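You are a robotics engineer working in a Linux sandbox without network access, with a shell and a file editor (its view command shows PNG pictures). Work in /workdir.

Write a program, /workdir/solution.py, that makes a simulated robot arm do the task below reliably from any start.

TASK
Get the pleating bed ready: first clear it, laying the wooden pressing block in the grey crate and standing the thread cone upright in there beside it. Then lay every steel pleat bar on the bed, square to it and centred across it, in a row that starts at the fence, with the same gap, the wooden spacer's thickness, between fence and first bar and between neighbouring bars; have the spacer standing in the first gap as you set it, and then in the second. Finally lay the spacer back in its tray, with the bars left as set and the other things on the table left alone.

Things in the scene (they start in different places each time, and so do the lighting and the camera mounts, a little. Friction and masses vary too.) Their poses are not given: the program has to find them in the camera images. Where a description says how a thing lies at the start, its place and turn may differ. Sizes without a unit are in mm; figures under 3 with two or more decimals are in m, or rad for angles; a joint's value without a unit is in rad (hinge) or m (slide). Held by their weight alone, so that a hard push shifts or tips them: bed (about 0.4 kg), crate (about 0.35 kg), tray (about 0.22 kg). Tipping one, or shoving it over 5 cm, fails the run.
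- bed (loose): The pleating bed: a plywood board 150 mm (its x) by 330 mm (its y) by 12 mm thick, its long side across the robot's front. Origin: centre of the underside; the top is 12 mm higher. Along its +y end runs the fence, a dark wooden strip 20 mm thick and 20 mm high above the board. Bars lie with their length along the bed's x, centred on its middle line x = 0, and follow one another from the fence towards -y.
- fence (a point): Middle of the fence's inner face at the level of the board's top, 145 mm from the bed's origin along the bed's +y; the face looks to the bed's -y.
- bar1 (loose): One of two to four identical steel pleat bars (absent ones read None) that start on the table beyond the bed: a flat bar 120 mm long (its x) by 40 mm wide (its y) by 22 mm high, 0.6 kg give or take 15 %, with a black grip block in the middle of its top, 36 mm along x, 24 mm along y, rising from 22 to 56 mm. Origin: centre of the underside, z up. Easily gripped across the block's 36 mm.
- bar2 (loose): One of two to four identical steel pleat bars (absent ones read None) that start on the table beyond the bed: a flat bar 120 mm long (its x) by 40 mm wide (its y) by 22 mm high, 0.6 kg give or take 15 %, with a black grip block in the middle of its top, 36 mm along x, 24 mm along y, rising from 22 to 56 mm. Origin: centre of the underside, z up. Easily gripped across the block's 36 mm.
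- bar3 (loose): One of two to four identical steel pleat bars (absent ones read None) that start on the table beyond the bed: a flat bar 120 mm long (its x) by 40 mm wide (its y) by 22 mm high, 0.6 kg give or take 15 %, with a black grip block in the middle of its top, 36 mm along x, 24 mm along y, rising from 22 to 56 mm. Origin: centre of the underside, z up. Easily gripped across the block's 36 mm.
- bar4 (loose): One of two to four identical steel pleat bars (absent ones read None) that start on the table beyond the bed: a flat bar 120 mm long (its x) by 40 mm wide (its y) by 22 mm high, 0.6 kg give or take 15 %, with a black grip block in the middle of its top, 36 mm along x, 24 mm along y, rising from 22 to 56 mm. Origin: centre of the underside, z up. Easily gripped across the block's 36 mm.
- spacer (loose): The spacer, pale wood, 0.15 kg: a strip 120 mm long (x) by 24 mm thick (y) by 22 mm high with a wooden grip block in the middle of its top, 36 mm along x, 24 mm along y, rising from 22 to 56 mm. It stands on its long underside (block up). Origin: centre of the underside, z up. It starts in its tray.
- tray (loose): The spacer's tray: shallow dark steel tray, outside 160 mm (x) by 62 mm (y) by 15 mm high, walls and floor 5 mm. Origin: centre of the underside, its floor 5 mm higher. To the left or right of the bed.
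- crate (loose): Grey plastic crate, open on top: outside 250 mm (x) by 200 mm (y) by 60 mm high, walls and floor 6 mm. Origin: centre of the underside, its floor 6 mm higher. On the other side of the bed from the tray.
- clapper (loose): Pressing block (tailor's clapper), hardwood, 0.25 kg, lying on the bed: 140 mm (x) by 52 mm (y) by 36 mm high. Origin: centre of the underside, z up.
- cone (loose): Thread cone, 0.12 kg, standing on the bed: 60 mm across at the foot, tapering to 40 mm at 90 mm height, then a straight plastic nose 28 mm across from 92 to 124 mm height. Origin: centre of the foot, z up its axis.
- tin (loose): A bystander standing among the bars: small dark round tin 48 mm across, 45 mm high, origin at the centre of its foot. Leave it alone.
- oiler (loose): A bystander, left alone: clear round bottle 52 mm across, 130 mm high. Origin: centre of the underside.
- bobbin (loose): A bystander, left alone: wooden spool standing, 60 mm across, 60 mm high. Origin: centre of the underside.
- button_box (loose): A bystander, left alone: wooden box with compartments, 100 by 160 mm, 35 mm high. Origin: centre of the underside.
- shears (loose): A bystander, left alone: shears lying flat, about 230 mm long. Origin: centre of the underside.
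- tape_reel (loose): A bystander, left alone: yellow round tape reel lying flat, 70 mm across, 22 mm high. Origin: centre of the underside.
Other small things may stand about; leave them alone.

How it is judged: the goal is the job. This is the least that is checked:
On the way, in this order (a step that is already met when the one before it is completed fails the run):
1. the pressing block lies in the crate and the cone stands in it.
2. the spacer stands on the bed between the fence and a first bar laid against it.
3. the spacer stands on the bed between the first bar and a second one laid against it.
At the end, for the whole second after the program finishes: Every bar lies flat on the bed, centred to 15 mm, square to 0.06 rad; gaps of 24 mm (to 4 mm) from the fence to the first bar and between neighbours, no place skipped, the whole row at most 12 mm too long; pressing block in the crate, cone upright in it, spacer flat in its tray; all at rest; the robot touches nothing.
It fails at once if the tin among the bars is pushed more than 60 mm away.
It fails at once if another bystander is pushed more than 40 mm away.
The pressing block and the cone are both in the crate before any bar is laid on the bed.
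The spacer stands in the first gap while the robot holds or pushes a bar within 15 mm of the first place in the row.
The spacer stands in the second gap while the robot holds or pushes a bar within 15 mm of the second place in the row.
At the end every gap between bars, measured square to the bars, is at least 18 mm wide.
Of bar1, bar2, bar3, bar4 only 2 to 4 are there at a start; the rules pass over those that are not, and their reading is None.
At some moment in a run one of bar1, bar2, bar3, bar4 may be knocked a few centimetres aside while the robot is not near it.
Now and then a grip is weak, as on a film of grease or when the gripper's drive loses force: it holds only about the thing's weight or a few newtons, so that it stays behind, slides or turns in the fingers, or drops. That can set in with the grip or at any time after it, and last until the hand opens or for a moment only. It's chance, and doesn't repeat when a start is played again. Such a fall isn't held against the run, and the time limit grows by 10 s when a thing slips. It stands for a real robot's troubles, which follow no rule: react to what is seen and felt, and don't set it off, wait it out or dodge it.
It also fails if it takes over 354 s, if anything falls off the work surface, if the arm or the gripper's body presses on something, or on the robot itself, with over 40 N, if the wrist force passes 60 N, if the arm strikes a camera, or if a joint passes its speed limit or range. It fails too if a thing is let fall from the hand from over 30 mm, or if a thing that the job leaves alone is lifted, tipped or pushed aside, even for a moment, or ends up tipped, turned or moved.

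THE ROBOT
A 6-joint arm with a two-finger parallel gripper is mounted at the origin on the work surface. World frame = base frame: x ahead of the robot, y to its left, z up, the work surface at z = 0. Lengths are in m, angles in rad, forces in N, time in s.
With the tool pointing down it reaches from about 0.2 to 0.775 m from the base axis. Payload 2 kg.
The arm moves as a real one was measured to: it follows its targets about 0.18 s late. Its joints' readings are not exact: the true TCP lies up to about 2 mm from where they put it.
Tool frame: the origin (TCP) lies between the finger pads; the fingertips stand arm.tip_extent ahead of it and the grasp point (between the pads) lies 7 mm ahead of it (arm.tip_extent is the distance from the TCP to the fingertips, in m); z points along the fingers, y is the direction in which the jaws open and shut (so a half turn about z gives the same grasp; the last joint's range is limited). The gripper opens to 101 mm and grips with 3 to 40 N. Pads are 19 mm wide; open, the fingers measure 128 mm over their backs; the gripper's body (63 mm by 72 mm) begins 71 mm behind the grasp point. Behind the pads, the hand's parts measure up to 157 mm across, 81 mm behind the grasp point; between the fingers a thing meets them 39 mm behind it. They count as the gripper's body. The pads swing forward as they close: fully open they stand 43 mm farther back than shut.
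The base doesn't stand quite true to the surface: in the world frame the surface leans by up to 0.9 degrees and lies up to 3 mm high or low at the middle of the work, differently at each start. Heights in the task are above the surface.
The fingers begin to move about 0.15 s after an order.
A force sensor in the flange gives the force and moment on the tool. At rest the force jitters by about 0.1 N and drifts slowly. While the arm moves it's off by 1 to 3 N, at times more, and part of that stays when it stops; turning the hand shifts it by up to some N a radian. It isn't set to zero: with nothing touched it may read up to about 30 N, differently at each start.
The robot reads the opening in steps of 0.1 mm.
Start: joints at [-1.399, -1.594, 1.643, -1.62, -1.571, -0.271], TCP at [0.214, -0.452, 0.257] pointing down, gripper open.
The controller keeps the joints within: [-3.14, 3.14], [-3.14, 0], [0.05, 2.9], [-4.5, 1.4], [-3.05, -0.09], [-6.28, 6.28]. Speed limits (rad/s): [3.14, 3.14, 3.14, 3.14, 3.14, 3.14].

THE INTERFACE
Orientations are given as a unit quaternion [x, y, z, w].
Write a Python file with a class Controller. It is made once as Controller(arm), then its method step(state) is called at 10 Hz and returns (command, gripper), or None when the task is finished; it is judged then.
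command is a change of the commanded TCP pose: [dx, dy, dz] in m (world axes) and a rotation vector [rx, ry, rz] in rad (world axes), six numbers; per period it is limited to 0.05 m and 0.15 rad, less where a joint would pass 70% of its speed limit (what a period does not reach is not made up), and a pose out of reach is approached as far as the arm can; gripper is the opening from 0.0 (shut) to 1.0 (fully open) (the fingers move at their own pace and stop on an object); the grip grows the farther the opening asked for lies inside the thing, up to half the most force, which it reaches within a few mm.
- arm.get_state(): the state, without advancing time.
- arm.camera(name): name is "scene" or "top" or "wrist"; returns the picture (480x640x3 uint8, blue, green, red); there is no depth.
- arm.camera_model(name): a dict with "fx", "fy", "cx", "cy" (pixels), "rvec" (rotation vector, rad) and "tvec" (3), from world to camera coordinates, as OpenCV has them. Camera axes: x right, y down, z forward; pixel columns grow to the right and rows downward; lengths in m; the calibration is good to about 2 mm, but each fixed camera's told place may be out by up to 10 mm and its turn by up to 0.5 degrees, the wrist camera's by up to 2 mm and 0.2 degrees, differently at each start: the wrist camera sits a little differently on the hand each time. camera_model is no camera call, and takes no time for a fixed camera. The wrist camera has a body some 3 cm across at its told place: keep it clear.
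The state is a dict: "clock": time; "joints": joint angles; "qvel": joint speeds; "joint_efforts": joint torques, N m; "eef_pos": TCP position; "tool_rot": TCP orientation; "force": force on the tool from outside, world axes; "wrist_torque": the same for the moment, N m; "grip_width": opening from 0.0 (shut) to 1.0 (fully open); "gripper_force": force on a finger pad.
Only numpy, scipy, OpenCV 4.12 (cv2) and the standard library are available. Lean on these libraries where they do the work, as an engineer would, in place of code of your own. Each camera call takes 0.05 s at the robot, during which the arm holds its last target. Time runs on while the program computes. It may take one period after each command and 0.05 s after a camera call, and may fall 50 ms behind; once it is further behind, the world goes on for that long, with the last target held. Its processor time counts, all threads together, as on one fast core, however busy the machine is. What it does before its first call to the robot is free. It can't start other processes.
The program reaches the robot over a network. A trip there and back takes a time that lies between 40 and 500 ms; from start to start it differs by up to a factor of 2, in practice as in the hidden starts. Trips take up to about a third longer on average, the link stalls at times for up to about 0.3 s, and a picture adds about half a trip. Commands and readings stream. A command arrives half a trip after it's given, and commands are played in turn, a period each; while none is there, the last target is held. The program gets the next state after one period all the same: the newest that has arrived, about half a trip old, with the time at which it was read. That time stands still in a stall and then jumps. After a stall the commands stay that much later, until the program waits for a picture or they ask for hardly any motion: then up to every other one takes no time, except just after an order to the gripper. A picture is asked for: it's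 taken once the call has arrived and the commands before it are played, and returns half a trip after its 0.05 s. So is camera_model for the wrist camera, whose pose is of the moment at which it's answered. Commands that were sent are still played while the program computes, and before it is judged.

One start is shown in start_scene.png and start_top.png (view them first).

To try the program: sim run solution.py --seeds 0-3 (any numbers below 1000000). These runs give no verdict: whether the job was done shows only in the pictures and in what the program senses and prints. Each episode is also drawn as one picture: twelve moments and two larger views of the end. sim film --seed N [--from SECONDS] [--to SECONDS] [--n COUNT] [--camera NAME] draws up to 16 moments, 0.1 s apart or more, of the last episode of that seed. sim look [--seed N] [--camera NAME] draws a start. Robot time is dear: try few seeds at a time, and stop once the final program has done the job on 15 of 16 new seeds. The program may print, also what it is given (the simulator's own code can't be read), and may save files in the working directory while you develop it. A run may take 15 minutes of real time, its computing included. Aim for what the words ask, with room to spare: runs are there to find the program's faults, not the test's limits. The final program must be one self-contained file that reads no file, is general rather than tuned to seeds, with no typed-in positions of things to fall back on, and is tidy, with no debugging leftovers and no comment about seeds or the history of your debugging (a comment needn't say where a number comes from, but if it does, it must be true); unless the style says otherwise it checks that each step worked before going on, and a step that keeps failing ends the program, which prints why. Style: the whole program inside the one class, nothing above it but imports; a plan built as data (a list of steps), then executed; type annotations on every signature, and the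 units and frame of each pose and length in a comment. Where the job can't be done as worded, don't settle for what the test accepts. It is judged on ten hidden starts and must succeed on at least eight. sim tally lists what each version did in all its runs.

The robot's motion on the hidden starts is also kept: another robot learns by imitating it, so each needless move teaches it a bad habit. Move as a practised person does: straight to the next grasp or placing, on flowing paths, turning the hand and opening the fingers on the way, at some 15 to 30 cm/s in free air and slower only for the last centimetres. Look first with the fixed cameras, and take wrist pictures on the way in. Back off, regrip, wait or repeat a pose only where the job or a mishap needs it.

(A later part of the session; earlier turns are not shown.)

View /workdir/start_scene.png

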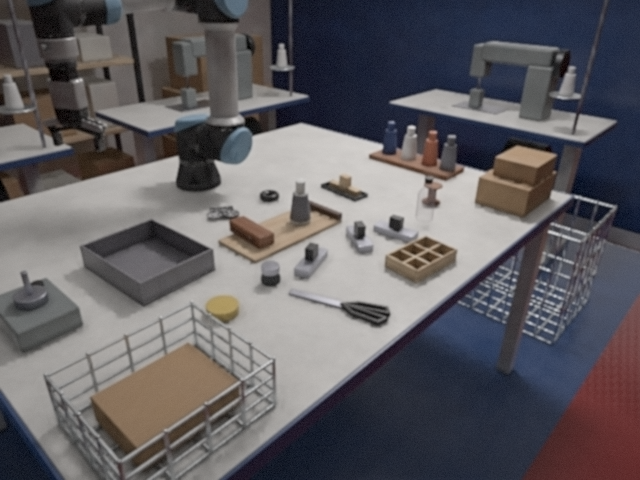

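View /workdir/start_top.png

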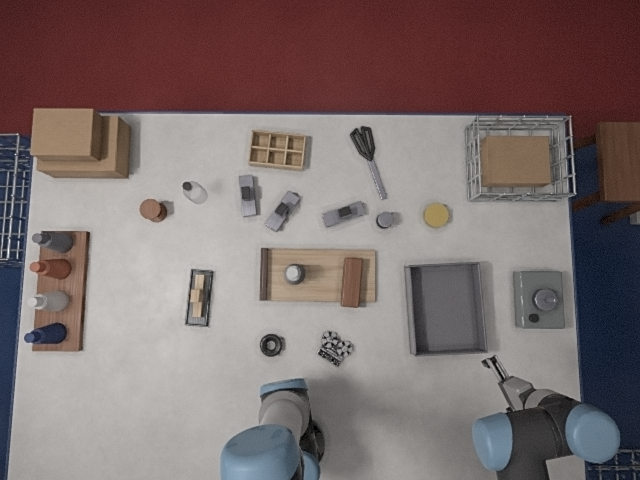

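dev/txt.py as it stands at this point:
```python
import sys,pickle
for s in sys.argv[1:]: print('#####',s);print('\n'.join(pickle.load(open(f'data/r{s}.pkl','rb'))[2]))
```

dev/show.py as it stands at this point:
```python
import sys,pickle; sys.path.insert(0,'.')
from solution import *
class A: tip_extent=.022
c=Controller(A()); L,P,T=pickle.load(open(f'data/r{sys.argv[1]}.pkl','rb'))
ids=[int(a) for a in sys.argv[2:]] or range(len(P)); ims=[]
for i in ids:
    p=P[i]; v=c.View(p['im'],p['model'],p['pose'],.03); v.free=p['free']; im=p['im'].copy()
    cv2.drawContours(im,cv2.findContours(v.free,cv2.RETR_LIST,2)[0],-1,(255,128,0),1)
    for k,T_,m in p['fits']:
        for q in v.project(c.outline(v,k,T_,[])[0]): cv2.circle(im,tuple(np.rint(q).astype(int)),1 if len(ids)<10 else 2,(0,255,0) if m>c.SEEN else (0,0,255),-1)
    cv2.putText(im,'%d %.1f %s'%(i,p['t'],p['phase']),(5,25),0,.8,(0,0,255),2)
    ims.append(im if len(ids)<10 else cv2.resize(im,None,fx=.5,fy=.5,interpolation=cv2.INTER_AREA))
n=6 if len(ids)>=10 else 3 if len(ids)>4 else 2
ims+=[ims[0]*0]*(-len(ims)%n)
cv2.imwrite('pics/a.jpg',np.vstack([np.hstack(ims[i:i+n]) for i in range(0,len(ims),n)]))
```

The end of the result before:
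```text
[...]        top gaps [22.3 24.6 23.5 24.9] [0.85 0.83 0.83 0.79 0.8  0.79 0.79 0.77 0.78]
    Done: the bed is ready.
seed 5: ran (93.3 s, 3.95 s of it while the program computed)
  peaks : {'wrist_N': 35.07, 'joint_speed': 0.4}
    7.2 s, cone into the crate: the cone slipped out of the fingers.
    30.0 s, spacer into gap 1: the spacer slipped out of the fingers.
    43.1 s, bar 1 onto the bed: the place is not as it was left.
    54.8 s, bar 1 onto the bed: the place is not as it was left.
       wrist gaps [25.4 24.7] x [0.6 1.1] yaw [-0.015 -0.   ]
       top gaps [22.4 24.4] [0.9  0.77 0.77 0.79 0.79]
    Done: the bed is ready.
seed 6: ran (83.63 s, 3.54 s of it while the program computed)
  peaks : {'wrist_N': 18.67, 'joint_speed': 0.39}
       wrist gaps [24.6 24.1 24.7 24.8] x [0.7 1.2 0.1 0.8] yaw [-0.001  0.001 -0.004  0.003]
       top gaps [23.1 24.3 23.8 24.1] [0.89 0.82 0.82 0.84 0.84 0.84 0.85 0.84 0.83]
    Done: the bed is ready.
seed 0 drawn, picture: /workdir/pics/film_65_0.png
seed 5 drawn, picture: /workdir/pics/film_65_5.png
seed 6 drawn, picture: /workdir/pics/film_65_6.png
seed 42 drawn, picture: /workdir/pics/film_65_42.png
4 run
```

```bash
cd /workdir; cat > dev/peaks.py <<'E'
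import pickle,sys,numpy as np
for sd in sys.argv[1:]:
    L,P,T=pickle.load(open(f'data/r{sd}.pkl','rb')); F=np.array([l[0]['force'] for l in L]); F-=np.median(F,0); n=np.linalg.norm(F,axis=1)
    print(sd,[('%.1f'%L[i][0]['clock'],L[i][3][:8],F[i].round().tolist()) for i in range(len(n)) if n[i]>17 and n[i]==n[max(0,i-10):i+10].max()])
E
python3 dev/peaks.py 0 5 6 42; python3 dev/txt.py 5 | awk '$1<60'; python3 dev/txt.py 0 6 42| grep -E "==|touch" | awk '/==/{n=$3} /touch/{printf "%s %s, ",n,$4}'; python3 dev/txt.py 42 | awk '$1>43'; python3 dev/show.py 5
```

View /workdir/pics/a.jpg

```text
0 [('18.8', 'block in', [-7.0, 18.0, 33.0]), ('28.2', 'spacer i', [-6.0, -2.0, 18.0])]
5 [('36.8', 'spacer i', [-10.0, -7.0, 33.0])]
6 [('31.4', 'spacer i', [-6.0, -0.0, 19.0]), ('45.9', 'spacer i', [-5.0, -0.0, 17.0])]
42 [('33.1', 'spacer i', [-6.0, -1.0, 19.0]), ('48.2', 'spacer i', [-5.0, 0.0, 17.0])]
##### 5
0.0 == cone into the crate lag 0.37 [0. 0. 0.]
4.9    track bed 0.91 [-0.   0.  -0.1] 0.000 cpu 0.03
4.9    track cone 0.76 [-0.5 -4.   0.9] -0.000 cpu 0.02
7.2    result [ 135.1 -313.3   36.6] -0.000
7.2 == cone into the crate lag 0.37 [-0.  -0.  -3.4]
8.0    track bed 0.88 [-0.6 -2.5  1.2] -0.004 cpu 0.03
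8.0    track cone 0.78 [-0.5 -3.2  1.5] 0.000 cpu 0.02
12.5    held cone 0.58 [ 0.2 -0.4  1.1] [ 0.002 -0.001 -0.06 ] settle 0.0 cpu 0.04
12.5    track crate 0.85 [-3.1 -2.4  4.5] -0.028 cpu 0.03
13.7    touch after -0.4
14.1    track crate 0.77 [-0.7  0.2  0.3] 0.003 cpu 0.03
14.1    track cone 0.61 [0. 0. 0.] 0.000 cpu 0.03
14.1    result [ 0.8  0.  -0.9] -0.003
14.1 == block into the crate lag 0.37 [-3.9  9.6 -1. ]
17.4    track bed 0.94 [ 1.3  1.  -2. ] -0.001 cpu 0.02
17.4    track clapper 0.75 [-0.  -1.6 -4.1] -0.014 cpu 0.06
21.9    held clapper 0.80 [ 0.  -1.8  2.2] [-0.    -0.001  0.002] settle 0.0 cpu 0.03
21.9    track crate 0.70 [0.4 1.8 0.7] -0.003 cpu 0.03
23.6    touch after 2.3
24.1    track crate 0.73 [1.1 1.4 2.3] -0.014 cpu 0.03
24.1    track clapper 0.81 [0.4 0.7 0.4] -0.007 cpu 0.02
24.1    result [-0.5 -0.3 -1.9] 0.006
24.1 == spacer into gap 1 lag 0.37 [ 2.5 15.1 -4.4]
27.8    track tray 0.77 [ 2.3 -8.2 -4.4] -0.003 cpu 0.03
27.8    track spacer 0.77 [ 3.4 -5.6 -2. ] -0.008 cpu 0.08
30.0    result [ -16.6 -480.9   24.7] -0.068
30.0 == spacer into gap 1 lag 0.37 [ 2.  14.5 -4. ]
30.8    track tray 0.83 [-0.1  1.5  1.3] -0.005 cpu 0.03
30.8    track spacer 0.84 [1.3 2.2 4.4] -0.002 cpu 0.06
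35.7    held spacer 0.64 [0.1 3.  0.4] [-0.001 -0.    -0.009] settle 0.0 cpu 0.03
35.7    track bed 0.78 [-2.6  4.   1.5] -0.002 cpu 0.02
36.8    touch after -1.9
37.3    track bed 0.88 [-0.5 -1.2  0.4] -0.001 cpu 0.02
37.3    track spacer 0.72 [ 1.9 -2.6  0.5] 0.009 cpu 0.02
37.3    result [ 2.2 -1.4  0.1] 0.010
37.3 == bar 1 onto the bed lag 0.37 [ 1.3 13.5 -3.5]
39.2    track bar 0.76 [ 3.7 -2.3  0. ] -0.017 cpu 0.09
43.1    held bar 0.90 [1.2 1.8 1.8] [-0.002 -0.    -0.005] settle 0.0 cpu 0.04
43.1    track bed 0.87 [ 0.8  1.5 -0.3] 0.001 cpu 0.02
43.1    track spacer 0.80 [ 0.1 -1.2  0.6] -0.005 cpu 0.02
43.1    result [-0.1 -9.7 33.8] -0.006
43.1 == bar out of the way lag 0.37 [ 0.3 13.6 -3.1]
45.5    held bar 0.79 [-0.  -0.1  0.1] [-0.003 -0.     0.003] settle 0.0 cpu 0.04
46.6    touch after -0.2
47.1    track bar 0.74 [ 0.7 -0.7  1. ] 0.002 cpu 0.02
47.1    result [ 0.7 -0.7  1. ] 0.002
47.1 == spacer into gap 1 lag 0.37 [ 1.2 13.5 -3.4]
49.1    track bed 0.83 [-1.6 -0.4  0.2] 0.006 cpu 0.02
49.1    track spacer 0.73 [-2.5  1.2 -0.2] 0.002 cpu 0.06
49.1    result [ 2.2 -1.1  0.3] 0.002
49.1 == bar 1 onto the bed lag 0.37 [ 1.2 13.5 -3.4]
50.8    track bar 0.70 [ 1.3 -0.6 -0.2] -0.025 cpu 0.09
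54.8    held bar 0.86 [1.2 1.2 1. ] [-0.003  0.     0.003] settle 0.0 cpu 0.05
54.8    track bed 0.87 [ 1.4  0.3 -0.1] -0.007 cpu 0.02
54.8    track spacer 0.76 [ 0.2 -1.4  0.4] 0.009 cpu 0.02
54.8    result [-1.3 -9.1 32.8] 0.010
54.8 == bar out of the way lag 0.37 [ 1.4 13.5 -3.5]
57.1    held bar 0.75 [-0.  -0.1  0.1] [-0.003  0.     0.007] settle 0.1 cpu 0.04
58.2    touch after -0.2
58.7    track bar 0.77 [ 0.7 -0.6  1.1] 0.003 cpu 0.02
58.7    result [ 0.7 -0.6  1.1] 0.003
58.7 == spacer into gap 1 lag 0.37 [ 1.8 13.5 -3.7]
cone 0.6, block -2.4, spacer 0.5, bar 1.4, spacer 0.8, bar 1.1, bar 0.3, bar 0.7, spacer 0.1, cone 0.1, block 1.7, spacer 1.2, bar 1.3, spacer -0.3, bar 0.7, bar 1.3, bar -0.4, spacer -0.2, cone -0.5, block 5.5, spacer 1.0, bar 2.0, spacer 0.9, bar 2.8, bar 0.8, bar 1.0, spacer 0.1, 43.2    track bed 0.84 [-1.9  0.2  0.6] -0.013 cpu 0.02
43.2    track spacer 0.81 [-0.   1.  -0.2] 0.000 cpu 0.07
46.5    held spacer 0.78 [ 0.  -1.5  0.1] [-0.001 -0.    -0.001] settle 0.3 cpu 0.04
46.5    track bed 0.90 [ 3.   0.2 -0.2] 0.013 cpu 0.02
46.5    track bar 0.66 [-0.3  0.6 -0.5] 0.007 cpu 0.03
48.1    touch after 0.9
48.6    track bed 0.88 [-0.7 -0.2 -0.8] 0.002 cpu 0.02
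48.6    track bar 0.75 [ 0.5 -0.2  0.5] -0.009 cpu 0.02
48.6    track spacer 0.55 [0. 0. 0.] 0.000 cpu 0.08
48.6    result [0.8 0.4 0.8] -0.002
48.6 == bar 2 onto the bed lag 0.38 [-2.4  8.4  2.6]
51.7    track bar 0.75 [-0.2 -6.   2. ] -0.006 cpu 0.09
56.9    held bar 0.74 [ 0.  -0.9  1.1] [ 0.001 -0.    -0.004] settle 0.0 cpu 0.05
56.9    track bed 0.88 [ 1.2 -0.   1.2] -0.001 cpu 0.02
56.9    track spacer 0.77 [-0.4  0.8  0.3] 0.006 cpu 0.02
56.9    track bar 0.77 [-0.5  0.3 -0.6] -0.009 cpu 0.02
59.0    touch after 2.8
59.5    track bed 0.92 [-1.   0.1 -0.9] -0.001 cpu 0.02
59.5    track spacer 0.74 [0.7 0.5 0.2] 0.001 cpu 0.02
59.5    track bar 0.71 [0.5 1.  0.8] 0.028 cpu 0.02
59.5    track bar 0.70 [0.5 0.5 0.2] 0.013 cpu 0.02
59.5    result [1.5 0.3 1.2] 0.015
59.5 == bar 3 onto the bed lag 0.38 [-2.7  8.4  2.8]
61.8    track bar 0.71 [45.4 36.9  0.6] -0.040 cpu 0.09
66.5    held bar 0.72 [-0.3 -1.2 -0.2] [ 0.    -0.    -0.009] settle 0.4 cpu 0.05
66.5    track bed 0.90 [ 0.7  0.1 -0.9] -0.003 cpu 0.02
66.5    track bar 0.89 [ 0.3 -0.1 -2.2] -0.010 cpu 0.03
68.0    touch after 0.8
68.5    track bed 0.93 [-0.1  0.1  0.5] -0.000 cpu 0.02
68.5    track bar 0.89 [-0.2  0.6  1.9] 0.011 cpu 0.03
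68.5    track bar 0.82 [0.4 0.  1.4] 0.002 cpu 0.02
68.5    result [ 0.5 -0.6  0.8] 0.003
68.5 == bar 4 onto the bed lag 0.38 [-0.8  8.2  1.8]
70.7    track bar 0.75 [-1.3 -4.8 -0.4] -0.094 cpu 0.08
74.8    held bar 0.77 [-0.5  0.7  0.6] [-0.001 -0.    -0.007] settle 0.0 cpu 0.04
74.8    track bed 0.80 [0.2 0.1 0.3] 0.022 cpu 0.02
74.8    track bar 0.90 [ 0.2  0.7 -1.8] -0.026 cpu 0.02
76.3    touch after 1.0
76.8    track bed 0.84 [ 0.2 -4.  -0.2] -0.017 cpu 0.02
76.8    track bar 0.86 [0.  0.2 1.4] 0.012 cpu 0.02
76.8    track bar 0.82 [ 0.8 -0.4  1.1] 0.004 cpu 0.02
76.8    result [ 2.1 -0.5  1.3] 0.021
76.8 == spacer into the tray lag 0.38 [-0.2  8.2  1.5]
78.6    track bed 0.91 [-1.2 -1.4 -0.7] -0.001 cpu 0.02
78.6    track bar 0.75 [ 0.3  1.3 -0.4] -0.012 cpu 0.02
78.6    track spacer 0.76 [-0.9 -0.8 -1.5] -0.002 cpu 0.07
83.0    held spacer 0.86 [-0.1 -0.7  2.2] [ 0.    -0.     0.001] settle 0.0 cpu 0.03
83.0    track tray 0.69 [-0.  -1.7 -2.6] 0.001 cpu 0.02
84.3    touch after 0.1
84.8    track tray 0.77 [-0.2  0.2  0.9] 0.006 cpu 0.02
84.8    track spacer 0.76 [0.7 0.2 2.1] -0.002 cpu 0.02
84.8    result [0.9 0.  1.2] -0.008
```

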